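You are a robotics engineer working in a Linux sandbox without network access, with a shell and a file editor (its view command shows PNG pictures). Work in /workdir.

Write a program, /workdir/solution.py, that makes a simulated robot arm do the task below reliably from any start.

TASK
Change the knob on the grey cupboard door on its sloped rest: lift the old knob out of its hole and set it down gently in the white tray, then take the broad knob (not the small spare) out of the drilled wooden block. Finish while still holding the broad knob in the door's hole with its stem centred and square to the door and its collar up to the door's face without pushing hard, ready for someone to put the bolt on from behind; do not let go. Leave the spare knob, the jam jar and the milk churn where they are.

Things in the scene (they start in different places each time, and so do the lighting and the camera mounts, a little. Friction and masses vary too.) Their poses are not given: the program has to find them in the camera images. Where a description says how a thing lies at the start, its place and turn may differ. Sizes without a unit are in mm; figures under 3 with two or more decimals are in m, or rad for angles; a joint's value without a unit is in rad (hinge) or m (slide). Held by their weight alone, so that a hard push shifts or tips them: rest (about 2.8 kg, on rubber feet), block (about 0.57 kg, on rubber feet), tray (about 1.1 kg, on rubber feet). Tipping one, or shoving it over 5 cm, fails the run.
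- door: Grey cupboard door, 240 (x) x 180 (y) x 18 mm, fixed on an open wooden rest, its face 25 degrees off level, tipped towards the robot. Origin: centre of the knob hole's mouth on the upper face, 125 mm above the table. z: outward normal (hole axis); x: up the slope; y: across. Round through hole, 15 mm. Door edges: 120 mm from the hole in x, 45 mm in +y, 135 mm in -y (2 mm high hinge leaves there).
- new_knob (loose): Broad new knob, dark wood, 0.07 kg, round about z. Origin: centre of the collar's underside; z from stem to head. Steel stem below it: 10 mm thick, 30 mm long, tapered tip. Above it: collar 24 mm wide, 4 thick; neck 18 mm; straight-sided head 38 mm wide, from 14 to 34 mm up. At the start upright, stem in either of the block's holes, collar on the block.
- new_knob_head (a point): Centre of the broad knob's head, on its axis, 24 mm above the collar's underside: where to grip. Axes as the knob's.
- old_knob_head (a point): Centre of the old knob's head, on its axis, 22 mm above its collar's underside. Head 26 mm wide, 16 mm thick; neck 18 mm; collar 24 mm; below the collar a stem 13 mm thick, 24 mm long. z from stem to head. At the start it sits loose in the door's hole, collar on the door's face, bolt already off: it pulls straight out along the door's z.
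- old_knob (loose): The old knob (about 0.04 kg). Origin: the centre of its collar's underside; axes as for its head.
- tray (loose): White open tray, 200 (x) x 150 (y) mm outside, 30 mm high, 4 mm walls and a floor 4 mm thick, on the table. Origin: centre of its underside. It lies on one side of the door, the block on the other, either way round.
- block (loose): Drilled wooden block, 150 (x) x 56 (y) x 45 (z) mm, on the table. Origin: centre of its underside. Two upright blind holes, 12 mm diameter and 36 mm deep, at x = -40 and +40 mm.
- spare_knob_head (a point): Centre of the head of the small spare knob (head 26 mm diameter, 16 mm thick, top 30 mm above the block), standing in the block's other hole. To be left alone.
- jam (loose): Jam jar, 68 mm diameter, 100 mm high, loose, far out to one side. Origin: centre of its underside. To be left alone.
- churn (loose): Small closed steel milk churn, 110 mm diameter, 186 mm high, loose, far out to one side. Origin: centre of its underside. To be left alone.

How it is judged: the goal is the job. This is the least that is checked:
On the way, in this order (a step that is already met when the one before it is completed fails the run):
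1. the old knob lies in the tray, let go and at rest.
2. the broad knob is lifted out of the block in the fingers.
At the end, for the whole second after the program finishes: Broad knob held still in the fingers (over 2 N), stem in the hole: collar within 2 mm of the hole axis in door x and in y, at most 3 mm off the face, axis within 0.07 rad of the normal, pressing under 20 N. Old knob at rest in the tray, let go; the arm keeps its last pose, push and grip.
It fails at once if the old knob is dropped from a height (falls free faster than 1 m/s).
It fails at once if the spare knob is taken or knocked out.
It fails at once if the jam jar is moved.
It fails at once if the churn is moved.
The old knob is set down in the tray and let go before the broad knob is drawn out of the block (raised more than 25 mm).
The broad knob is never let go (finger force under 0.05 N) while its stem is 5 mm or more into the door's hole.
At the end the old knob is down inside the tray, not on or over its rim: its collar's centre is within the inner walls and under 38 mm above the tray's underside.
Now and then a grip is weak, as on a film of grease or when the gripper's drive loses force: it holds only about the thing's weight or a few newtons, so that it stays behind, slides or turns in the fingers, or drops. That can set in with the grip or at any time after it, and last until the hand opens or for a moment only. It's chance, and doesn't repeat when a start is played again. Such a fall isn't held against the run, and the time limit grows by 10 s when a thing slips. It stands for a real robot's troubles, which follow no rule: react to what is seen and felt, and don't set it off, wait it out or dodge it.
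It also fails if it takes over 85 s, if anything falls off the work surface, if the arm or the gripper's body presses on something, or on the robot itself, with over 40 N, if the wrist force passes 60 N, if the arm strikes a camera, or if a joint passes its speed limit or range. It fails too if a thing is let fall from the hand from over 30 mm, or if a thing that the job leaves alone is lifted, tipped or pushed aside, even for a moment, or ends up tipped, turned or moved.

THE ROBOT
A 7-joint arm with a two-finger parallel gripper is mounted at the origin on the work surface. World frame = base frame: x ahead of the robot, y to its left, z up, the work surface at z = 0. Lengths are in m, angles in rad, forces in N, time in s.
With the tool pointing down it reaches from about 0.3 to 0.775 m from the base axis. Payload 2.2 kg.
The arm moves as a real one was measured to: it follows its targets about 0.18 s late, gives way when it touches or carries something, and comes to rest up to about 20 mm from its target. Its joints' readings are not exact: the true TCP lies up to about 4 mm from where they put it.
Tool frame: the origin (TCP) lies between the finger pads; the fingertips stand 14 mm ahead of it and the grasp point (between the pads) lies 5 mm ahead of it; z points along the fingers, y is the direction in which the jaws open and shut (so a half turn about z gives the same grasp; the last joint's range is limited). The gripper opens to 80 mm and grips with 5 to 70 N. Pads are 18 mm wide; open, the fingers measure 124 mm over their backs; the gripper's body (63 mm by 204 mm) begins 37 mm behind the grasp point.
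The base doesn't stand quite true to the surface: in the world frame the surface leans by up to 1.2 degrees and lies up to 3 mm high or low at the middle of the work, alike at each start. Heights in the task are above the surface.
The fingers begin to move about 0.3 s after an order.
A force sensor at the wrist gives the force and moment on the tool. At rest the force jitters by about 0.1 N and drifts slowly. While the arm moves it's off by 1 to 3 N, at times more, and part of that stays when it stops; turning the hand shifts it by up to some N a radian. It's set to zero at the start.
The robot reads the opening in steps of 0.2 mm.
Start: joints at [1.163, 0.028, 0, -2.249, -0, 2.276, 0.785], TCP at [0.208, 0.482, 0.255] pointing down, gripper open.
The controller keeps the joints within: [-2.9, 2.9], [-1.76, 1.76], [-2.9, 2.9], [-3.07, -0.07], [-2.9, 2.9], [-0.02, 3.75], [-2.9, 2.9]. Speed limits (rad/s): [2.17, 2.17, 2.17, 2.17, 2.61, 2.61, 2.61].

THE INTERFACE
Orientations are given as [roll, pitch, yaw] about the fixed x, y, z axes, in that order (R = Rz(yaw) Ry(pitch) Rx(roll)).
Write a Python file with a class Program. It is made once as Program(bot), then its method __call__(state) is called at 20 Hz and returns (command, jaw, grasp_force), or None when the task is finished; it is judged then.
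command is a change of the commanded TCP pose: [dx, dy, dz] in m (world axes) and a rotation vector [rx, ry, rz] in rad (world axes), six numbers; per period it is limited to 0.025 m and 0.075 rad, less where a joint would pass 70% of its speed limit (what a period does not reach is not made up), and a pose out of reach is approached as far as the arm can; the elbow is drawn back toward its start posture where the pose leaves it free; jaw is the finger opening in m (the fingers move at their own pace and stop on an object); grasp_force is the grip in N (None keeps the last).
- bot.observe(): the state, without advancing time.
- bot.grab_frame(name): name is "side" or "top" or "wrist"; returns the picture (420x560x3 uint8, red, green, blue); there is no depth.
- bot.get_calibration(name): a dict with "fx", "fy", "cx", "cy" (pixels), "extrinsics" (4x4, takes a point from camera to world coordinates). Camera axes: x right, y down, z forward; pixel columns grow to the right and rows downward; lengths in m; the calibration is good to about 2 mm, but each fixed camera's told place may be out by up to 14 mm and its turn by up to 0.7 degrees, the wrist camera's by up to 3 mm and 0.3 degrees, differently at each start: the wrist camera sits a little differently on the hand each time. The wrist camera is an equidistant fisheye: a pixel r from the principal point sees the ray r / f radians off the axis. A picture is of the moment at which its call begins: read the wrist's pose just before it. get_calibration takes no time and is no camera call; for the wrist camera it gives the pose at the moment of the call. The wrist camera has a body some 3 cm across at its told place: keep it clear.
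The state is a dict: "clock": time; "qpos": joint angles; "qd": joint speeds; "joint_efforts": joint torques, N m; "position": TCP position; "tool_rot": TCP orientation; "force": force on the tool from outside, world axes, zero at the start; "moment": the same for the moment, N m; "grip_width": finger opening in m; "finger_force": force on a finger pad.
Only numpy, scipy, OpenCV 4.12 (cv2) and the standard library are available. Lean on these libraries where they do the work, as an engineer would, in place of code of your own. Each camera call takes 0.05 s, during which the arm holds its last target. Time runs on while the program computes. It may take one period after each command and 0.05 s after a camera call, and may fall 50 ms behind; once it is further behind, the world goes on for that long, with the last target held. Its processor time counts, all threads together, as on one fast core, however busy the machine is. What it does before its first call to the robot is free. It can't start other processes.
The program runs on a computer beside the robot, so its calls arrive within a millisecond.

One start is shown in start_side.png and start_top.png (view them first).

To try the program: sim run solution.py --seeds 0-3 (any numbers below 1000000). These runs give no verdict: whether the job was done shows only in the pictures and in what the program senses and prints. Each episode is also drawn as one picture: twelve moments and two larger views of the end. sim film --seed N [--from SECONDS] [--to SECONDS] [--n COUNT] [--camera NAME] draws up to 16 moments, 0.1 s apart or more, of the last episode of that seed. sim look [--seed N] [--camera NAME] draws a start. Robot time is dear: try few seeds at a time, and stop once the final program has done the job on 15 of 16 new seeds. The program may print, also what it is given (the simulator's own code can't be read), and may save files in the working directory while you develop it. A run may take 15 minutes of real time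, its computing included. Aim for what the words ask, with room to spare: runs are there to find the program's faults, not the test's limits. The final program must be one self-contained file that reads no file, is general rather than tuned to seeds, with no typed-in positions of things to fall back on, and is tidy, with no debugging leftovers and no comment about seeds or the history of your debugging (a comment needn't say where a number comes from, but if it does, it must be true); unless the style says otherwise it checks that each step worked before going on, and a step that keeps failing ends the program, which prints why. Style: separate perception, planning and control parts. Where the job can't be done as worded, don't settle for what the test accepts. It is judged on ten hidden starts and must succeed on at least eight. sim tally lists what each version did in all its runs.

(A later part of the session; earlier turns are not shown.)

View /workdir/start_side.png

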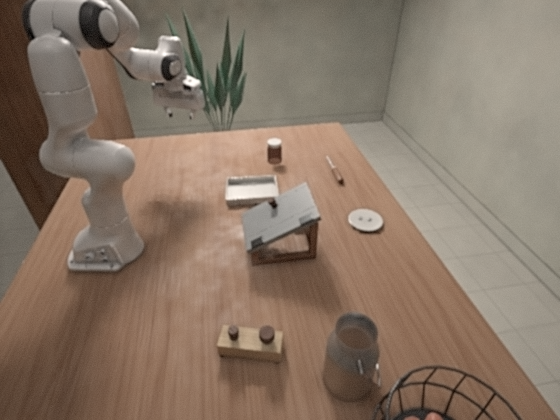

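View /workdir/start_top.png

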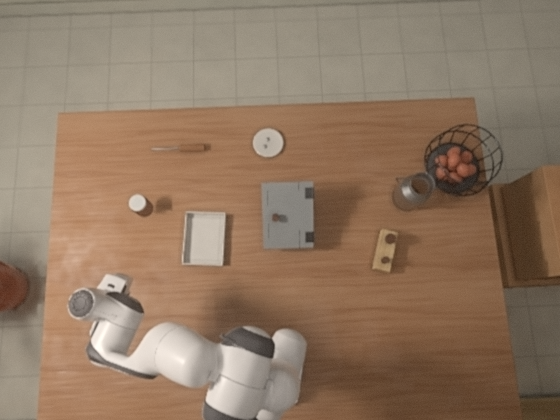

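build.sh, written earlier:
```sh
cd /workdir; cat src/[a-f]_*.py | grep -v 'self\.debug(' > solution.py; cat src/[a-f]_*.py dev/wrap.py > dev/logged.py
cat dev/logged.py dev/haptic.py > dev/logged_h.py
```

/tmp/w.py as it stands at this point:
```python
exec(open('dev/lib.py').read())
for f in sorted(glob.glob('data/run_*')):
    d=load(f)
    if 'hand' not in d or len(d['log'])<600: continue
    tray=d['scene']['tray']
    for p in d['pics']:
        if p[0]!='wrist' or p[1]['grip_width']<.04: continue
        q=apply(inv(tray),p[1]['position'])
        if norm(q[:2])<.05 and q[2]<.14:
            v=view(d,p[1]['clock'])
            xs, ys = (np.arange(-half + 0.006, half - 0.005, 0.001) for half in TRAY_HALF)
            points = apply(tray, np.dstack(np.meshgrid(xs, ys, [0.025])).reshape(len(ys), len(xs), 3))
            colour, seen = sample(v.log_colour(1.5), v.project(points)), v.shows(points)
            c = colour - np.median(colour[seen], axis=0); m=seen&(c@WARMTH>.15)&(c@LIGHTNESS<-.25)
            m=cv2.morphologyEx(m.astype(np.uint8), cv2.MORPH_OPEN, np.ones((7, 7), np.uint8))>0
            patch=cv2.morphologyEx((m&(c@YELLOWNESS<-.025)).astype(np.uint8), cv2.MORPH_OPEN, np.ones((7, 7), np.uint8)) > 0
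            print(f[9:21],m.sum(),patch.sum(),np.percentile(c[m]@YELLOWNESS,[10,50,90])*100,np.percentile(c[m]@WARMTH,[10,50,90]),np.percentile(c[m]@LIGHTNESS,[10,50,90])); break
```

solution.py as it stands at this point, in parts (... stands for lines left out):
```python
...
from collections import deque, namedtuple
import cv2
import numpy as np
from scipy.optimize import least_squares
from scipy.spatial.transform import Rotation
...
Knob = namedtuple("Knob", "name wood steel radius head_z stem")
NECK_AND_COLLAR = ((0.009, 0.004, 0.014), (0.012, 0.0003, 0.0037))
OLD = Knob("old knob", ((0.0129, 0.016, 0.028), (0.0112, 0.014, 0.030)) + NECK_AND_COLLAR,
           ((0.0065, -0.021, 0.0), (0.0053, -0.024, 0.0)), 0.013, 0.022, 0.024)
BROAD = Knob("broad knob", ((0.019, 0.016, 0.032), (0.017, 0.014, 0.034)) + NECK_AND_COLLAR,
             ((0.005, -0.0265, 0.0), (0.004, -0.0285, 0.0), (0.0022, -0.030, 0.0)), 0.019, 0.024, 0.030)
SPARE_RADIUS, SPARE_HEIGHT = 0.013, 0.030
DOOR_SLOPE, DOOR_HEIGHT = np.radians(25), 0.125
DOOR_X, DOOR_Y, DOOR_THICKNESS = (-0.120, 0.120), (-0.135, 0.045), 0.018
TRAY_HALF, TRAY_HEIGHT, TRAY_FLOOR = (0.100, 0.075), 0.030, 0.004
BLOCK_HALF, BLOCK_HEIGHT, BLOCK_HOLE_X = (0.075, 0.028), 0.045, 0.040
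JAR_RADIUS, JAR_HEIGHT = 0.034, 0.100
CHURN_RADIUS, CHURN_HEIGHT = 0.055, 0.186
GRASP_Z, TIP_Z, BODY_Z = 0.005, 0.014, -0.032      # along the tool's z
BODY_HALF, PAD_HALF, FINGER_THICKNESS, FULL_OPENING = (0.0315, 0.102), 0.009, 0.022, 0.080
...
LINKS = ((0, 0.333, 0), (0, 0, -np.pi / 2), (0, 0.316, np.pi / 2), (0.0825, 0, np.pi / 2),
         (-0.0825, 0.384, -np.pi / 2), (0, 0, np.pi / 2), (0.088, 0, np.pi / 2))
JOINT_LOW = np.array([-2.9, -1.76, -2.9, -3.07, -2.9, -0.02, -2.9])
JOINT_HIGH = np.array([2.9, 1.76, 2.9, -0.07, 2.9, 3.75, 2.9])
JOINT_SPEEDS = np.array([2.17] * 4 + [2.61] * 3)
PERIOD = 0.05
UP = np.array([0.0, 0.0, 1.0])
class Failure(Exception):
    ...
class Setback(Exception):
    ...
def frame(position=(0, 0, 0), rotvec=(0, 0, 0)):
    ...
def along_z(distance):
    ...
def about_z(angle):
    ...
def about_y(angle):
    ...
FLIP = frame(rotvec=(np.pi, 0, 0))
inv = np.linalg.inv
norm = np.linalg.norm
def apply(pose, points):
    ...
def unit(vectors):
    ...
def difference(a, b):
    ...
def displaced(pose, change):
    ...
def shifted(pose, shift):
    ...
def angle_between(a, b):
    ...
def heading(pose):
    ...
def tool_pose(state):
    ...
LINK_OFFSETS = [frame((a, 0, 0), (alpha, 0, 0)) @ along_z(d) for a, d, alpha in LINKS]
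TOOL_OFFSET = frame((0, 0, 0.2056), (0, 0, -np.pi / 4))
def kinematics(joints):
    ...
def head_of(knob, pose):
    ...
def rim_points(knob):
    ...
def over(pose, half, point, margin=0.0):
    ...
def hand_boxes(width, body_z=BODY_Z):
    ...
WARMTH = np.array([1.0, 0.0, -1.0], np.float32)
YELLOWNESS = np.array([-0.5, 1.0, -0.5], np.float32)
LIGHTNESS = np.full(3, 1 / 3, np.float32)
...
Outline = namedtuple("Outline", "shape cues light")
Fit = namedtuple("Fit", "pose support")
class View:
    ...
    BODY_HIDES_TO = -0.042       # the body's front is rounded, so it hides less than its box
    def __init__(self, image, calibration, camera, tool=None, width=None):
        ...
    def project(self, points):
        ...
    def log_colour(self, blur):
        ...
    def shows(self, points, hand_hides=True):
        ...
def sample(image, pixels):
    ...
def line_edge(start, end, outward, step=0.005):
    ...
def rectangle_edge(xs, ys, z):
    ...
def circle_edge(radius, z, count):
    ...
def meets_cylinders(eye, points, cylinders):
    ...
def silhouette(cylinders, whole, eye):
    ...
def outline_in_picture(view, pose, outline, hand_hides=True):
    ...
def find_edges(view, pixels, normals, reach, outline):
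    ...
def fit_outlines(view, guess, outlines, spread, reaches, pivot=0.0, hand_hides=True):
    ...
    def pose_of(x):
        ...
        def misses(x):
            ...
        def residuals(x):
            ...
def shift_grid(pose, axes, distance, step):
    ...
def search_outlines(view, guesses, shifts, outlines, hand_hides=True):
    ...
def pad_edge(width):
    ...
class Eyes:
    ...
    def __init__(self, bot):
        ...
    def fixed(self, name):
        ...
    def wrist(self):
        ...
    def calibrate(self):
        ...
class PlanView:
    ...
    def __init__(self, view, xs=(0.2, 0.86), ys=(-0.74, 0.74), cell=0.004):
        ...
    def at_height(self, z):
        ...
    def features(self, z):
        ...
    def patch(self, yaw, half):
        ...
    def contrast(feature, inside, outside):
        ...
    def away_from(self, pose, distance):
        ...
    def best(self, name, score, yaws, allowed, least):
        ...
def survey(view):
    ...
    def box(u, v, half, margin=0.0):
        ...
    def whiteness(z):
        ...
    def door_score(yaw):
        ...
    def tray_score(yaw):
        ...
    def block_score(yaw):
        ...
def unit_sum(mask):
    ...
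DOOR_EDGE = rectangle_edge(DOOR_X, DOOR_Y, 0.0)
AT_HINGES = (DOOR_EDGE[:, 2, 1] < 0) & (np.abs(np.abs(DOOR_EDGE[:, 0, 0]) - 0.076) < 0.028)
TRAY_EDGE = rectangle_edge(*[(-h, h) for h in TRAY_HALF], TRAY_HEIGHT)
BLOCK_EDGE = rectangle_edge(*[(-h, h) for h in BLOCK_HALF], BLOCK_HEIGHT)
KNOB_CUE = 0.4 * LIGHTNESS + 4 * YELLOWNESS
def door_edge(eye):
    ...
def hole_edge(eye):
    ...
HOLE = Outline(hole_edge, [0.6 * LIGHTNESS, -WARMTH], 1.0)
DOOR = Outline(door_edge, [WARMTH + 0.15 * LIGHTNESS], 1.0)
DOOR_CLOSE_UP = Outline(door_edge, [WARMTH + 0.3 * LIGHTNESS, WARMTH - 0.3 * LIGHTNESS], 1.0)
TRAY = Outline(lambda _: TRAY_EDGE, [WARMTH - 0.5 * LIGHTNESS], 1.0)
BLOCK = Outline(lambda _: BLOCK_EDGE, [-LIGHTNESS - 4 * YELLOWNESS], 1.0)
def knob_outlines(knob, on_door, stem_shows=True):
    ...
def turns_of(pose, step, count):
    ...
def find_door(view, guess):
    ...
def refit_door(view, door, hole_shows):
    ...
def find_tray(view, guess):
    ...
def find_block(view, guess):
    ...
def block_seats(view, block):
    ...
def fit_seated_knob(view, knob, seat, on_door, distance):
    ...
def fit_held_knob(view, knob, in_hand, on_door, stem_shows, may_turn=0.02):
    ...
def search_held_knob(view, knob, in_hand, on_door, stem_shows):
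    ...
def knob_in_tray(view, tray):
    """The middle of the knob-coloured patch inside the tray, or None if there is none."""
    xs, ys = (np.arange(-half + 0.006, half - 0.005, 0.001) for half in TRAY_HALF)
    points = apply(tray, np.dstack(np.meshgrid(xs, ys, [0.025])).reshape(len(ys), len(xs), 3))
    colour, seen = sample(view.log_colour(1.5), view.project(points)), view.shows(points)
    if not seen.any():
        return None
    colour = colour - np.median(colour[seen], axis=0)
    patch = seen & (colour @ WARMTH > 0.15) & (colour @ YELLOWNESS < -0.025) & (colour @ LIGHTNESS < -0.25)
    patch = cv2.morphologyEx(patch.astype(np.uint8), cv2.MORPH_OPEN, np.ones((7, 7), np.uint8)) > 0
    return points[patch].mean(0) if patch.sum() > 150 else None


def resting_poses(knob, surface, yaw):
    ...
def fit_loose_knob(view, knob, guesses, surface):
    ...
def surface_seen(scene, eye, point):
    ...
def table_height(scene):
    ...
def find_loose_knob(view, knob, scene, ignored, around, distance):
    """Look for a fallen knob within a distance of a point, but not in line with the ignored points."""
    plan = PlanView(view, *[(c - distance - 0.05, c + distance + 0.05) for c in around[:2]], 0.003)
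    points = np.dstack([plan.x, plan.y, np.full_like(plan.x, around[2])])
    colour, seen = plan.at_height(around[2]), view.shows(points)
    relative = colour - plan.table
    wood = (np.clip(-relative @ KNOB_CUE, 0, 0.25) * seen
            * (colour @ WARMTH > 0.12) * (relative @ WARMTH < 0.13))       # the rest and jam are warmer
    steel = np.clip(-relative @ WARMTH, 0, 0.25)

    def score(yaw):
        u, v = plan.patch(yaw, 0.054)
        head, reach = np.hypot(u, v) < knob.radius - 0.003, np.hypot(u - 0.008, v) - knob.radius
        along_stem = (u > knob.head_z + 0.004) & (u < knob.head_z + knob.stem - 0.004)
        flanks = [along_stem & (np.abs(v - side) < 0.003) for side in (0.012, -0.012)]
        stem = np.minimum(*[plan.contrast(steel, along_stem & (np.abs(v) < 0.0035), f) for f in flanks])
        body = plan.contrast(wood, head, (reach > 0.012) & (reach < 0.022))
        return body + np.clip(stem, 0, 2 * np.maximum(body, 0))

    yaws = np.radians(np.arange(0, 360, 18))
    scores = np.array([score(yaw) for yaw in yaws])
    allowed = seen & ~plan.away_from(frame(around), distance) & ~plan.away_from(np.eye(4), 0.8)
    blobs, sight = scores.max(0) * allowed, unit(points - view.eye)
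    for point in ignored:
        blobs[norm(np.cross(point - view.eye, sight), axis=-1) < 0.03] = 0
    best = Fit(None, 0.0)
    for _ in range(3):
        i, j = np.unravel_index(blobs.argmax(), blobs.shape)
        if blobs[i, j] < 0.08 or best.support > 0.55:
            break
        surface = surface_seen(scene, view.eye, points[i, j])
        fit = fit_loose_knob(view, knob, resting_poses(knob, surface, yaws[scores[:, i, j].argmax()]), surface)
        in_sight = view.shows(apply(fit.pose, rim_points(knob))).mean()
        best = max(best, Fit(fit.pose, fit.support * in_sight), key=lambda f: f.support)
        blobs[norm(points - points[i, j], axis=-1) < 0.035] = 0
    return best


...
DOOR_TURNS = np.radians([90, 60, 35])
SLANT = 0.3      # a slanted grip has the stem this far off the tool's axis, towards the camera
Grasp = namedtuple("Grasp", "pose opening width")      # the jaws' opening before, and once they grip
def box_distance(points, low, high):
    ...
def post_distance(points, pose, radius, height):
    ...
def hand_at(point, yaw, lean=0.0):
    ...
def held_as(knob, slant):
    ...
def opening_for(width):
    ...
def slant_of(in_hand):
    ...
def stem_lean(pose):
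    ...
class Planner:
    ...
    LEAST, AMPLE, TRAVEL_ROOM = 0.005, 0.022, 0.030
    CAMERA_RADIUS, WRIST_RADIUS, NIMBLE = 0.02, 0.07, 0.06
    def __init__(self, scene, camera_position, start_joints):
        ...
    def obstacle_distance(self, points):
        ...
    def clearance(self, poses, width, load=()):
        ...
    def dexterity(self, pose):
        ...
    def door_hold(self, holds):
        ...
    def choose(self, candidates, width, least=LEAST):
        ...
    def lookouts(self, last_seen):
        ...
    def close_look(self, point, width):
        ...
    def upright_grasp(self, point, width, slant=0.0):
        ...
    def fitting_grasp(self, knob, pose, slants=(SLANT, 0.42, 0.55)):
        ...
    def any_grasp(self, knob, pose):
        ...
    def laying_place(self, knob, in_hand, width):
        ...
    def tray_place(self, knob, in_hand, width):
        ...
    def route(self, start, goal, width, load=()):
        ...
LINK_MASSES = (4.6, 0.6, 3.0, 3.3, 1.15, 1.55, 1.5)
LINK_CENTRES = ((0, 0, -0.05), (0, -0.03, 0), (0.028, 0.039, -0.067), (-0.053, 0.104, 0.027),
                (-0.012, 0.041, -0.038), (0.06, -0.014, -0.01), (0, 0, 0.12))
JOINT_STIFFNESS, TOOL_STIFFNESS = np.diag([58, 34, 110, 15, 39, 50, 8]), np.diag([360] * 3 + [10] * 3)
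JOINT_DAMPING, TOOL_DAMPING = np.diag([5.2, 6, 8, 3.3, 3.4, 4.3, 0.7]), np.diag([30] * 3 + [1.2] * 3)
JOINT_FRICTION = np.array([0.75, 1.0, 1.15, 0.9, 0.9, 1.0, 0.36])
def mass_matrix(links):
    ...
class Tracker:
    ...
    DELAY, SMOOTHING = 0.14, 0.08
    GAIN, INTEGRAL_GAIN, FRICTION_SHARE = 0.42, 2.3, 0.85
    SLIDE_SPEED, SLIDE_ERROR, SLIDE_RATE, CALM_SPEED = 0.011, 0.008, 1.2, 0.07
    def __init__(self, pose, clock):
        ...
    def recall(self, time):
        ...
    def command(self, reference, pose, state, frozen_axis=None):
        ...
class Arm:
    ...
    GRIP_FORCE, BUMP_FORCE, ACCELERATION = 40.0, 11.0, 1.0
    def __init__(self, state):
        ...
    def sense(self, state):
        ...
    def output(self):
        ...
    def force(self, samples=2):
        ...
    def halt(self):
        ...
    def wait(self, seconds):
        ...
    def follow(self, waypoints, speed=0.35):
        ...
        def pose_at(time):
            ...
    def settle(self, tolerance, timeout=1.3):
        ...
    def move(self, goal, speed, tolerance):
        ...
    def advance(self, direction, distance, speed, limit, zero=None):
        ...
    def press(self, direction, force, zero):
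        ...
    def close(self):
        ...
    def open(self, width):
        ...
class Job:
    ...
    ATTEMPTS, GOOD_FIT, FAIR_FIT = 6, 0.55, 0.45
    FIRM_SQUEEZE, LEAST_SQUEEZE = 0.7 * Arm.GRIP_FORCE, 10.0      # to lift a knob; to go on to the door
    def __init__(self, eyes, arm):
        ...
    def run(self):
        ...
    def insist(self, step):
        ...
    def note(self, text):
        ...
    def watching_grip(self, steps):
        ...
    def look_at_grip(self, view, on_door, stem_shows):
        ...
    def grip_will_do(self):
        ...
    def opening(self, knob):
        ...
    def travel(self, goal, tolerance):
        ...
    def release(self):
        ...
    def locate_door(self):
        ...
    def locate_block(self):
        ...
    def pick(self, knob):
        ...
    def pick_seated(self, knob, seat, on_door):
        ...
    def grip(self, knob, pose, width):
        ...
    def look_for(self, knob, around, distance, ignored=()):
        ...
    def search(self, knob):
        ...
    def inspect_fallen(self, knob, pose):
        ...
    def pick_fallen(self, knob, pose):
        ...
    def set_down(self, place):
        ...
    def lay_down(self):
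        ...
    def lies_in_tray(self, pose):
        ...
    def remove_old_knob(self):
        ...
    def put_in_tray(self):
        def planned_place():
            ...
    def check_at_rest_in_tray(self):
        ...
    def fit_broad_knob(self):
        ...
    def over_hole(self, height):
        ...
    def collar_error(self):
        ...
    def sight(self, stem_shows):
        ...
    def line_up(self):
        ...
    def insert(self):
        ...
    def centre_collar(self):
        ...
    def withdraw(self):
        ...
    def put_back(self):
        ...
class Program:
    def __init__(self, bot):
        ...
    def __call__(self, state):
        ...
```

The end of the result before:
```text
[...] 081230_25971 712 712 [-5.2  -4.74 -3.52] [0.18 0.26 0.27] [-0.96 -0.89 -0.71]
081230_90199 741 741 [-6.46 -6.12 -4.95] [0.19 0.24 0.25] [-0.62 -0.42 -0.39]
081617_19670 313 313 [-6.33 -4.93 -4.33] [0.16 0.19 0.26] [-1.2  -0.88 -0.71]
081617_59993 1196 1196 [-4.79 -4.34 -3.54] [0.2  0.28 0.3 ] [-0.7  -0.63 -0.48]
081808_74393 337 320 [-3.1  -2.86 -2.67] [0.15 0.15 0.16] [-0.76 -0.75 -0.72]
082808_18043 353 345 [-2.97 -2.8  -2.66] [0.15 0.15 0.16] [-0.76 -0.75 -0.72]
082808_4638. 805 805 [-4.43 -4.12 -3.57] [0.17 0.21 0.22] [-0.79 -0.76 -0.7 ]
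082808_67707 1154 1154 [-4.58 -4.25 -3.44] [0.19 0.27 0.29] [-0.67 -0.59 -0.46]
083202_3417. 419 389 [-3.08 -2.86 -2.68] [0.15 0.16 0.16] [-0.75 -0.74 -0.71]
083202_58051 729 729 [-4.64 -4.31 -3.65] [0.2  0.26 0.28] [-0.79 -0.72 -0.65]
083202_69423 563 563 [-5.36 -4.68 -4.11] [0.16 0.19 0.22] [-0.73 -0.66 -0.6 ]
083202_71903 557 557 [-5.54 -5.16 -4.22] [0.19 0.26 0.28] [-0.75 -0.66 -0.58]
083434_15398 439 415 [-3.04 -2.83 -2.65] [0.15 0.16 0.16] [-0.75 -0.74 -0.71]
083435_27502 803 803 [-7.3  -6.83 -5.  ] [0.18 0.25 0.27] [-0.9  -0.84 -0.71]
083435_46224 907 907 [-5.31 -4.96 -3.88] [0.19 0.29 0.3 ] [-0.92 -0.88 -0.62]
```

```bash
cd /workdir && cat > /tmp/w.py <<'E'
exec(open('dev/lib.py').read())
TH=((.15,-.025),(.1,-.016),(.08,-.012),(.06,-.008))
for f in sorted(glob.glob('data/run_*')):
    d=load(f)
    if 'hand' not in d: continue
    tray=d['scene']['tray']; seenfull=False
    for p in d['pics']:
        if p[0]!='wrist' or p[1]['clock']<10: continue
        q=apply(inv(tray),p[1]['position']); held=p[1]['grip_width']<.04
        if norm(q[:2])<.05 and q[2]<.2 and not seenfull:
            v=view(d,p[1]['clock'])
            xs, ys = (np.arange(-half + 0.006, half - 0.005, 0.001) for half in TRAY_HALF)
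            points = apply(tray, np.dstack(np.meshgrid(xs, ys, [0.025])).reshape(len(ys), len(xs), 3))
            colour, seen = sample(v.log_colour(1.5), v.project(points)), v.shows(points)
            if held: seen&=v.project(points)[...,1]<250
            c = colour - np.median(colour[seen], axis=0)
            n=[int(cv2.morphologyEx((seen&(c@WARMTH>w)&(c@LIGHTNESS<-.25)&(c@YELLOWNESS<y)).astype(np.uint8), cv2.MORPH_OPEN, np.ones((7, 7), np.uint8)).sum()) for w,y in TH]
            print(f[9:21],'EMPTY' if held else 'knob',n,end=' | ' if held else '\n'); seenfull=not held
E
python3 /tmp/w.py
```

```text
080953_47059 EMPTY [0, 0, 0, 0] | 080953_47059 knob [805, 981, 1024, 1060]
080953_4889. EMPTY [0, 0, 0, 0] | 080953_4889. knob [688, 899, 966, 1008]
080953_8427. EMPTY [0, 0, 0, 0] | 080953_8427. knob [856, 968, 1020, 1057]
081146_63642 EMPTY [0, 0, 0, 0] | 081146_63642 knob [727, 910, 961, 1011]
081146_63649 EMPTY [0, 0, 0, 0] | 081146_63649 knob [938, 1000, 1011, 1018]
081229_35991 EMPTY [0, 0, 0, 0] | 081229_35991 knob [717, 897, 967, 1006]
081229_94107 EMPTY [0, 0, 0, 0] | 081229_94107 knob [954, 1019, 1038, 1082]
081230_25971 EMPTY [0, 0, 0, 0] | 081230_25971 knob [712, 894, 939, 1004]
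081230_90199 EMPTY [0, 0, 0, 0] | 081230_90199 knob [741, 908, 925, 951]
081617_19670 EMPTY [0, 0, 0, 0] | 081617_19670 knob [313, 488, 553, 610]
081617_59993 EMPTY [0, 0, 0, 0] | 081617_59993 knob [1196, 1298, 1356, 1369]
081808_74393 EMPTY [0, 0, 0, 0] | 081808_74393 knob [320, 768, 901, 974]
082808_18043 EMPTY [0, 0, 0, 0] | 082808_18043 knob [345, 766, 902, 976]
082808_4638. EMPTY [0, 0, 0, 0] | 082808_4638. knob [805, 913, 964, 1006]
082808_67707 EMPTY [0, 0, 0, 0] | 082808_67707 knob [1154, 1245, 1288, 1311]
083202_3417. EMPTY [0, 0, 0, 0] | 083202_3417. knob [389, 734, 863, 949]
083202_58051 EMPTY [0, 0, 0, 0] | 083202_58051 knob [729, 918, 964, 997]
083202_69423 EMPTY [0, 0, 0, 0] | 083202_69423 knob [563, 717, 762, 803]
083202_71903 EMPTY [0, 0, 0, 0] | 083202_71903 knob [557, 643, 670, 734]
083434_15398 EMPTY [0, 0, 0, 0] | 083434_15398 knob [415, 731, 878, 947]
083435_27502 EMPTY [0, 0, 0, 0] | 083435_27502 knob [803, 938, 992, 1032]
083435_46224 EMPTY [0, 0, 0, 0] | 083435_46224 knob [907, 985, 1033, 1062]
```

```bash
cd /workdir && sed -i 's/(colour @ WARMTH > 0.15) & (colour @ YELLOWNESS < -0.025)/(colour @ WARMTH > 0.06) \& (colour @ YELLOWNESS < -0.008)/; s/\* (colour @ WARMTH > 0.12) \*/* (colour @ WARMTH > 0.08) */' src/c_find.py && sh build.sh && grep -n 'WARMTH > 0.0' solution.py && sim run solution.py --seeds 104-107
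```

```text
636:    patch = seen & (colour @ WARMTH > 0.06) & (colour @ YELLOWNESS < -0.008) & (colour @ LIGHTNESS < -0.25)
695:            * (colour @ WARMTH > 0.08) * (relative @ WARMTH < 0.13))       # the rest and jam are warmer
seed 104: ran (38.47 s, 0.37 s of it while the program computed)
  peaks (forces smoothed over 0.04 s; joint_speed as a share of its limit): {'wrist_N': 2.56, 'joint_speed': 0.51}
  printed:
    37.1 s: collar at x +0.7 mm, y -0.3 mm, +0.2 mm off the face, 0.003 rad off square, pressing 1.8 N, squeezed with 40 N
    37.1 s: the broad knob is held in the door, ready for its bolt
seed 105: ran (36.13 s, 0.42 s of it while the program computed)
  peaks (forces smoothed over 0.04 s; joint_speed as a share of its limit): {'wrist_N': 2.71, 'joint_speed': 0.71}
  printed:
    34.8 s: collar at x +0.3 mm, y -0.3 mm, +0.7 mm off the face, 0.003 rad off square, pressing 2.4 N, squeezed with 40 N
    34.8 s: the broad knob is held in the door, ready for its bolt
seed 106: ran (43.07 s, 0.27 s of it while the program computed)
  peaks (forces smoothed over 0.04 s; joint_speed as a share of its limit): {'wrist_N': 2.86, 'joint_speed': 0.43}
  printed:
    9.3 s: the old knob did not come up firmly with the hand; trying again
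    41.7 s: collar at x +0.2 mm, y -0.2 mm, +0.1 mm off the face, 0.003 rad off square, pressing 1.4 N, squeezed with 40 N
    41.7 s: the broad knob is held in the door, ready for its bolt
seed 107: ran (36.83 s, 0.42 s of it while the program computed)
  peaks (forces smoothed over 0.04 s; joint_speed as a share of its limit): {'wrist_N': 3.59, 'joint_speed': 0.71}
  printed:
    35.5 s: collar at x +0.1 mm, y -0.3 mm, -0.2 mm off the face, 0.004 rad off square, pressing 2.4 N, squeezed with 40 N
    35.5 s: the broad knob is held in the door, ready for its bolt
seed 104 drawn, picture: /workdir/pics/film_35_104.png
seed 105 drawn, picture: /workdir/pics/film_35_105.png
seed 106 drawn, picture: /workdir/pics/film_35_106.png
seed 107 drawn, picture: /workdir/pics/film_35_107.png
4 run
```

```bash
cd /workdir && sim run solution.py --seeds 108-111 | grep -v drawn
```

```text
seed 108: ran (41.97 s, 0.42 s of it while the program computed)
  peaks (forces smoothed over 0.04 s; joint_speed as a share of its limit): {'wrist_N': 4.77, 'joint_speed': 0.67}
  printed:
    9.7 s: the old knob did not come up firmly with the hand; trying again
    40.6 s: collar at x +0.6 mm, y -0.5 mm, +0.2 mm off the face, 0.004 rad off square, pressing 2.7 N, squeezed with 40 N
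    40.6 s: the broad knob is held in the door, ready for its bolt
seed 109: ran (35.33 s, 0.28 s of it while the program computed)
  peaks (forces smoothed over 0.04 s; joint_speed as a share of its limit): {'wrist_N': 2.99, 'joint_speed': 0.59}
  printed:
    34.0 s: collar at x +0.1 mm, y +0.3 mm, +0.3 mm off the face, 0.002 rad off square, pressing 2.4 N, squeezed with 40 N
    34.0 s: the broad knob is held in the door, ready for its bolt
seed 110: ran (43.43 s, 0.28 s of it while the program computed)
  peaks (forces smoothed over 0.04 s; joint_speed as a share of its limit): {'wrist_N': 2.81, 'joint_speed': 0.58}
  printed:
    9.4 s: the old knob did not come up firmly with the hand; trying again
    42.1 s: collar at x +0.5 mm, y -0.0 mm, +0.4 mm off the face, 0.002 rad off square, pressing 2.1 N, squeezed with 40 N
    42.1 s: the broad knob is held in the door, ready for its bolt
seed 111: ran (38.52 s, 0.42 s of it while the program computed)
  peaks (forces smoothed over 0.04 s; joint_speed as a share of its limit): {'wrist_N': 3.33, 'joint_speed': 0.6}
  printed:
    37.2 s: collar at x +0.1 mm, y -0.1 mm, +0.8 mm off the face, 0.001 rad off square, pressing 2.4 N, squeezed with 40 N
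    37.2 s: the broad knob is held in the door, ready for its bolt
4 run
```

```bash
cd /workdir && for s in 106 108 110; do sim film --seed $s --from 7.3 --to 8.8 --n 4 --camera wrist; done; python3 - <<'E'
import cv2,glob,numpy as np,os
fs=sorted(glob.glob('/workdir/pics/part_*'),key=os.path.getmtime)[-3:]
I=[cv2.imread(f) for f in fs]; print([i.shape for i in I]); cv2.imwrite('/workdir/ma.png',cv2.resize(np.vstack(I),None,fx=1.5,fy=1.5,interpolation=cv2.INTER_CUBIC))
E
```

View /workdir/ma.png

```text
picture: /workdir/pics/part_2_106.png
picture: /workdir/pics/part_3_108.png
picture: /workdir/pics/part_4_110.png
[(900, 1200, 3), (900, 1200, 3), (900, 1200, 3)]
```

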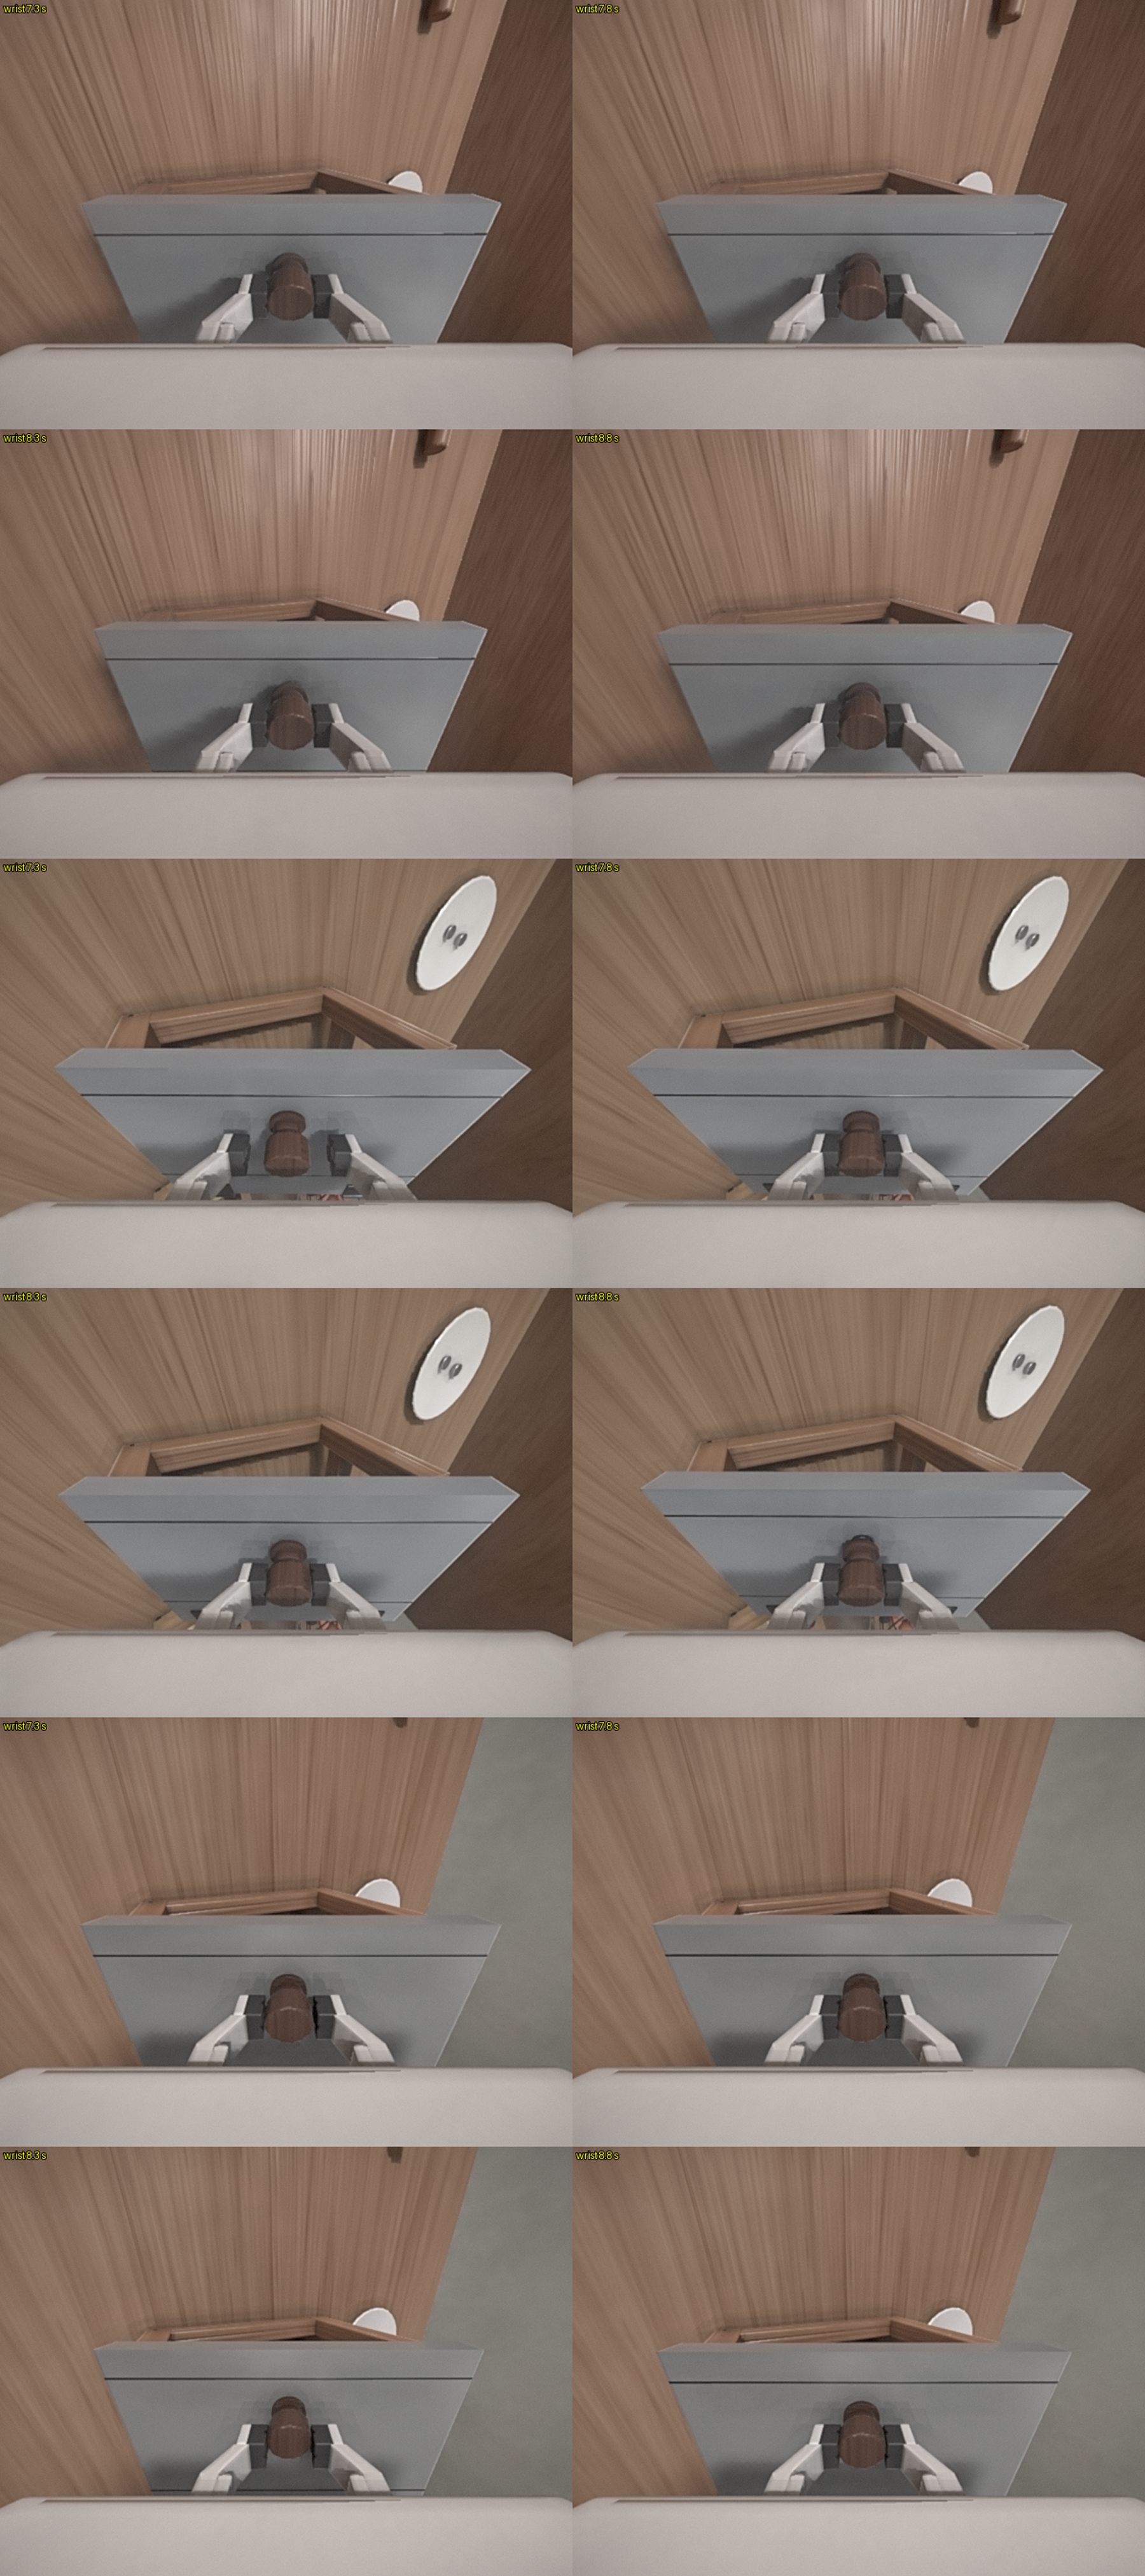

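```bash
cd /workdir && sim run solution.py --seeds 112-115 | grep -v drawn
```

```text
seed 112: ran (36.34 s, 0.34 s of it while the program computed)
  peaks (forces smoothed over 0.04 s; joint_speed as a share of its limit): {'wrist_N': 2.79, 'joint_speed': 0.56}
  printed:
    35.0 s: collar at x +0.5 mm, y +0.1 mm, +0.0 mm off the face, 0.002 rad off square, pressing 2.5 N, squeezed with 40 N
    35.0 s: the broad knob is held in the door, ready for its bolt
seed 113: ran (39.96 s, 0.41 s of it while the program computed)
  peaks (forces smoothed over 0.04 s; joint_speed as a share of its limit): {'wrist_N': 2.22, 'joint_speed': 0.71}
  printed:
    38.6 s: collar at x +0.1 mm, y -0.1 mm, +0.6 mm off the face, 0.003 rad off square, pressing 2.4 N, squeezed with 40 N
    38.6 s: the broad knob is held in the door, ready for its bolt
seed 114: ran (35.39 s, 0.34 s of it while the program computed)
  peaks (forces smoothed over 0.04 s; joint_speed as a share of its limit): {'wrist_N': 2.96, 'joint_speed': 0.7}
  printed:
    34.0 s: collar at x +0.6 mm, y -0.1 mm, +0.3 mm off the face, 0.002 rad off square, pressing 2.1 N, squeezed with 40 N
    34.0 s: the broad knob is held in the door, ready for its bolt
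seed 115: ran (38.98 s, 0.33 s of it while the program computed)
  peaks (forces smoothed over 0.04 s; joint_speed as a share of its limit): {'wrist_N': 2.92, 'joint_speed': 0.55}
  printed:
    37.6 s: collar at x +0.4 mm, y -0.4 mm, +0.2 mm off the face, 0.004 rad off square, pressing 1.9 N, squeezed with 40 N
    37.6 s: the broad knob is held in the door, ready for its bolt
4 run
```

```bash
cd /workdir && sim run solution.py --seeds 116-119 | grep -v drawn; sim tally | tail -4; python3 - <<'E'
import cv2,glob,numpy as np
I=[]
for s in range(104,120):
    im=cv2.imread(sorted(glob.glob(f'/workdir/pics/film_*_{s}.png'))[-1]); I.append(np.hstack([im[855:1075,170:430],cv2.resize(im[775:1000,680:1140],(450,220))]))
    cv2.putText(I[-1],str(s),(5,20),0,.7,(0,255,255),2)
I+= [0*I[0]]*2
cv2.imwrite('/workdir/ma.png',np.vstack([np.hstack(I[i:i+3]) for i in range(0,18,3)]))
E
```

View /workdir/ma.png

```text
seed 116: ran (48.58 s, 0.33 s of it while the program computed)
  peaks (forces smoothed over 0.04 s; joint_speed as a share of its limit): {'wrist_N': 2.79, 'joint_speed': 0.51}
  printed:
    27.4 s: the broad knob did not come up firmly with the hand; trying again
    47.2 s: collar at x +0.5 mm, y -0.6 mm, +0.5 mm off the face, 0.003 rad off square, pressing 1.5 N, squeezed with 40 N
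    47.2 s: the broad knob is held in the door, ready for its bolt
seed 117: ran (40.12 s, 0.32 s of it while the program computed)
  peaks (forces smoothed over 0.04 s; joint_speed as a share of its limit): {'wrist_N': 2.63, 'joint_speed': 0.41}
  printed:
    38.8 s: collar at x +0.1 mm, y -0.0 mm, -0.0 mm off the face, 0.002 rad off square, pressing 1.3 N, squeezed with 13 N
    38.8 s: the broad knob is held in the door, ready for its bolt
seed 118: ran (37.8 s, 0.3 s of it while the program computed)
  peaks (forces smoothed over 0.04 s; joint_speed as a share of its limit): {'wrist_N': 3.38, 'joint_speed': 0.54}
  printed:
    36.5 s: collar at x +0.6 mm, y +0.1 mm, +0.8 mm off the face, 0.002 rad off square, pressing 1.7 N, squeezed with 40 N
    36.5 s: the broad knob is held in the door, ready for its bolt
seed 119: ran (57.85 s, 0.3 s of it while the program computed)
  peaks (forces smoothed over 0.04 s; joint_speed as a share of its limit): {'wrist_N': 3.22, 'joint_speed': 0.43}
  printed:
    25.9 s: the broad knob did not come up firmly with the hand; trying again
    41.2 s: the grip on the broad knob was not to be trusted; trying again
    56.5 s: collar at x +0.6 mm, y -0.1 mm, -0.2 mm off the face, 0.002 rad off square, pressing 1.7 N, squeezed with 40 N
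    56.5 s: the broad knob is held in the door, ready for its bolt
4 run
version 17, dev/inj_b.py: 1 runs, on seeds 14; peak wrist force 4 N, highest fall 55 mm, largest shift of a thing to be left alone 0 mm
version 18, dev/inj_c.py: 1 runs, on seeds 18; peak wrist force 4 N, highest fall 30 mm, largest shift of a thing to be left alone 0 mm
version 19, solution.py: 4 runs, on seeds 100-103; peak wrist force 3 N, highest fall 0 mm, largest shift of a thing to be left alone 0 mm
version 20, solution.py as it stands: 16 runs, on seeds 104-119; peak wrist force 5 N, highest fall 0 mm, largest shift of a thing to be left alone 0 mm
```

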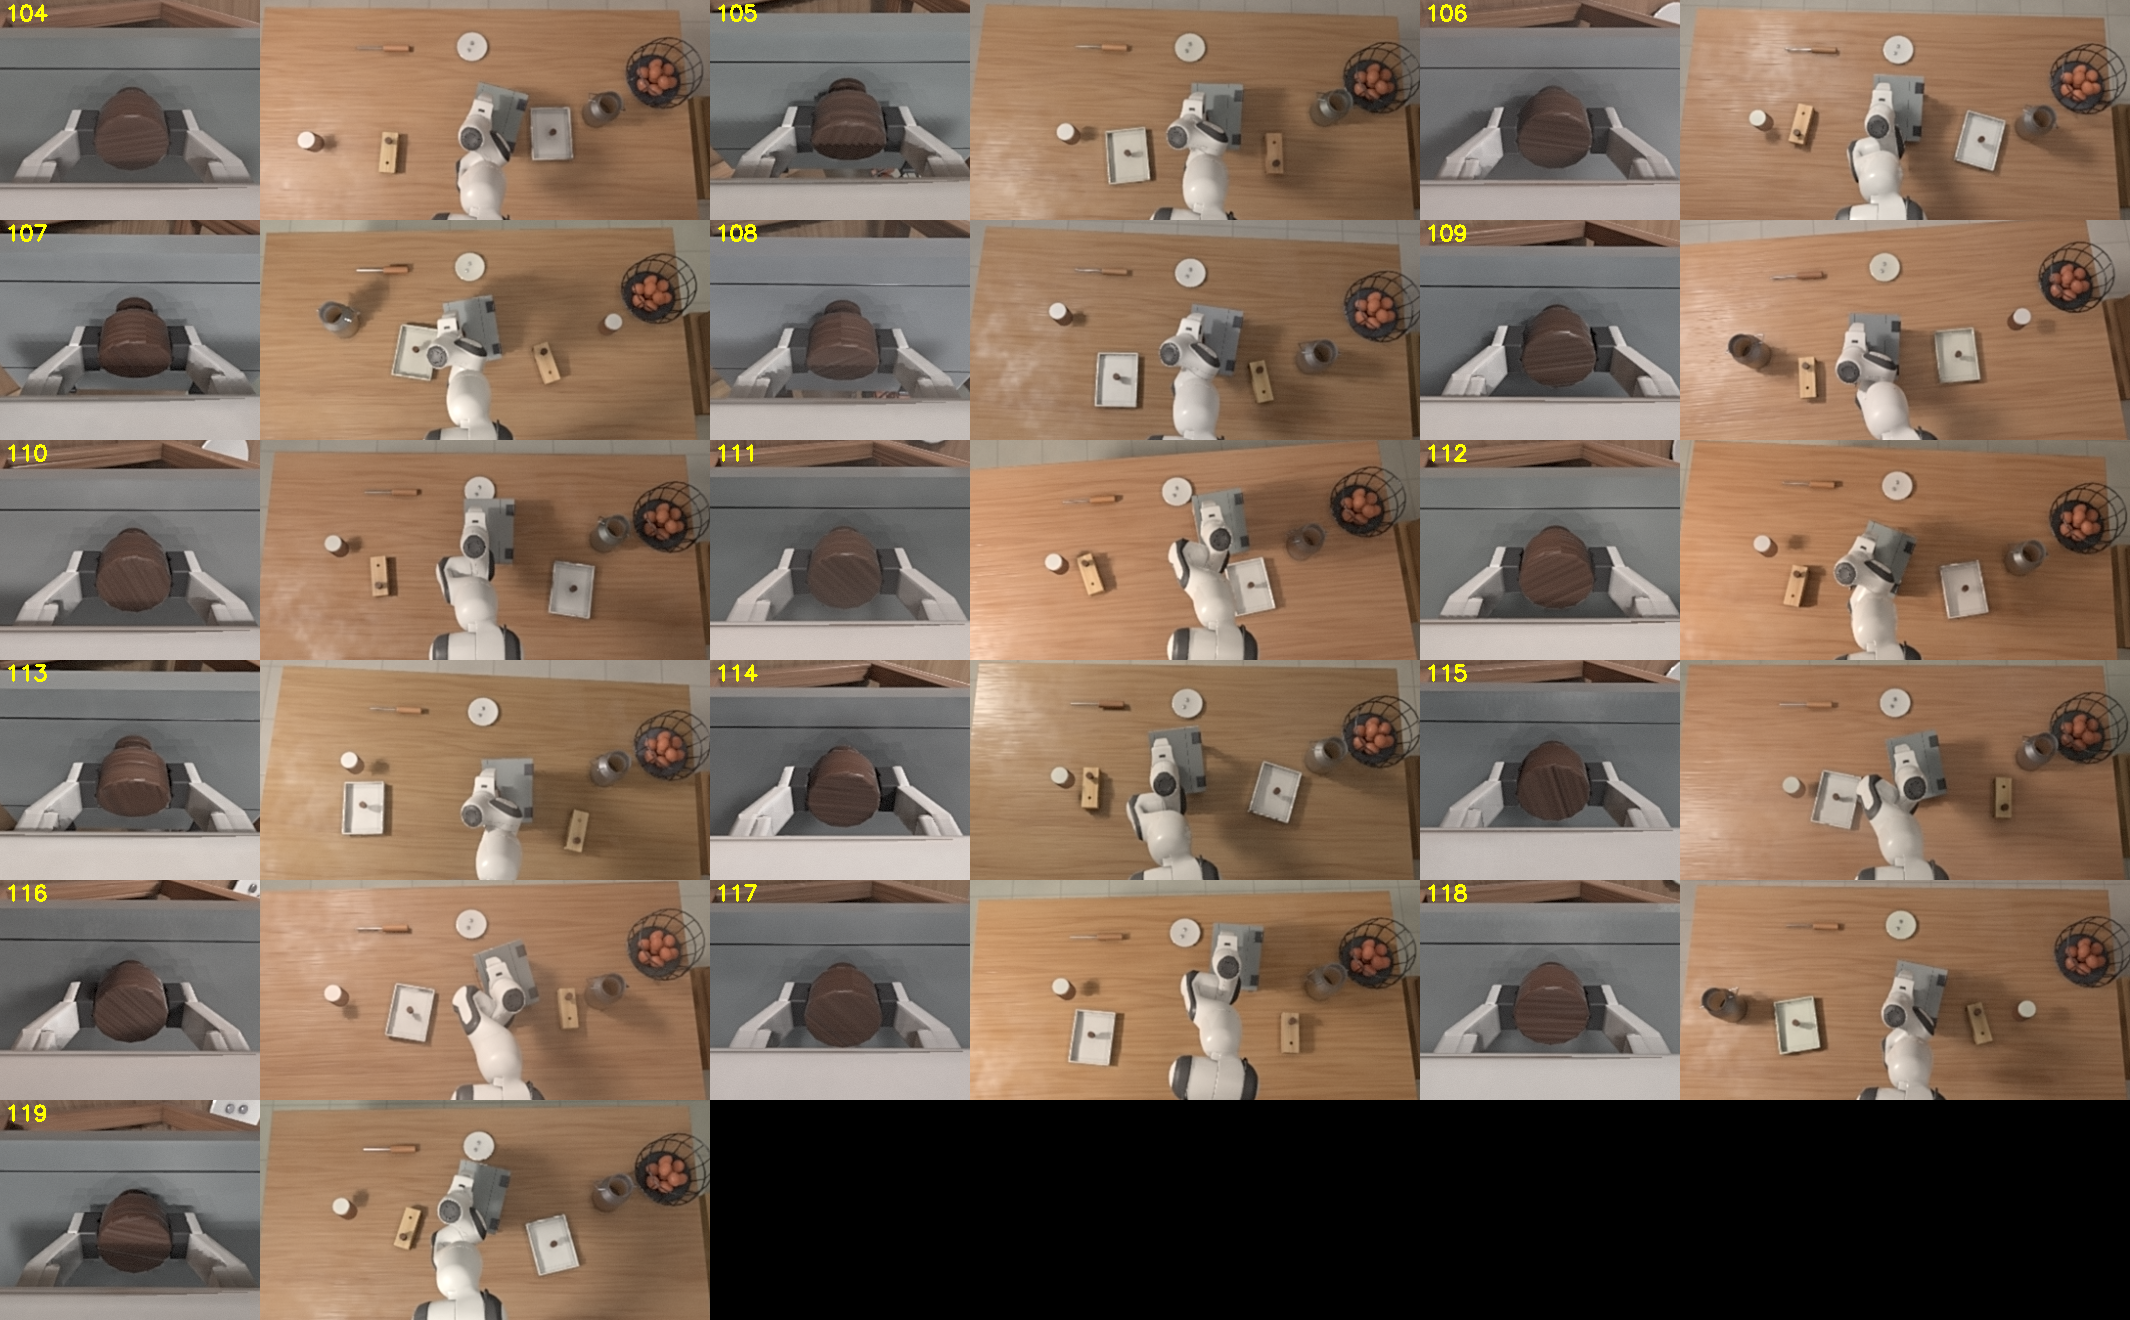

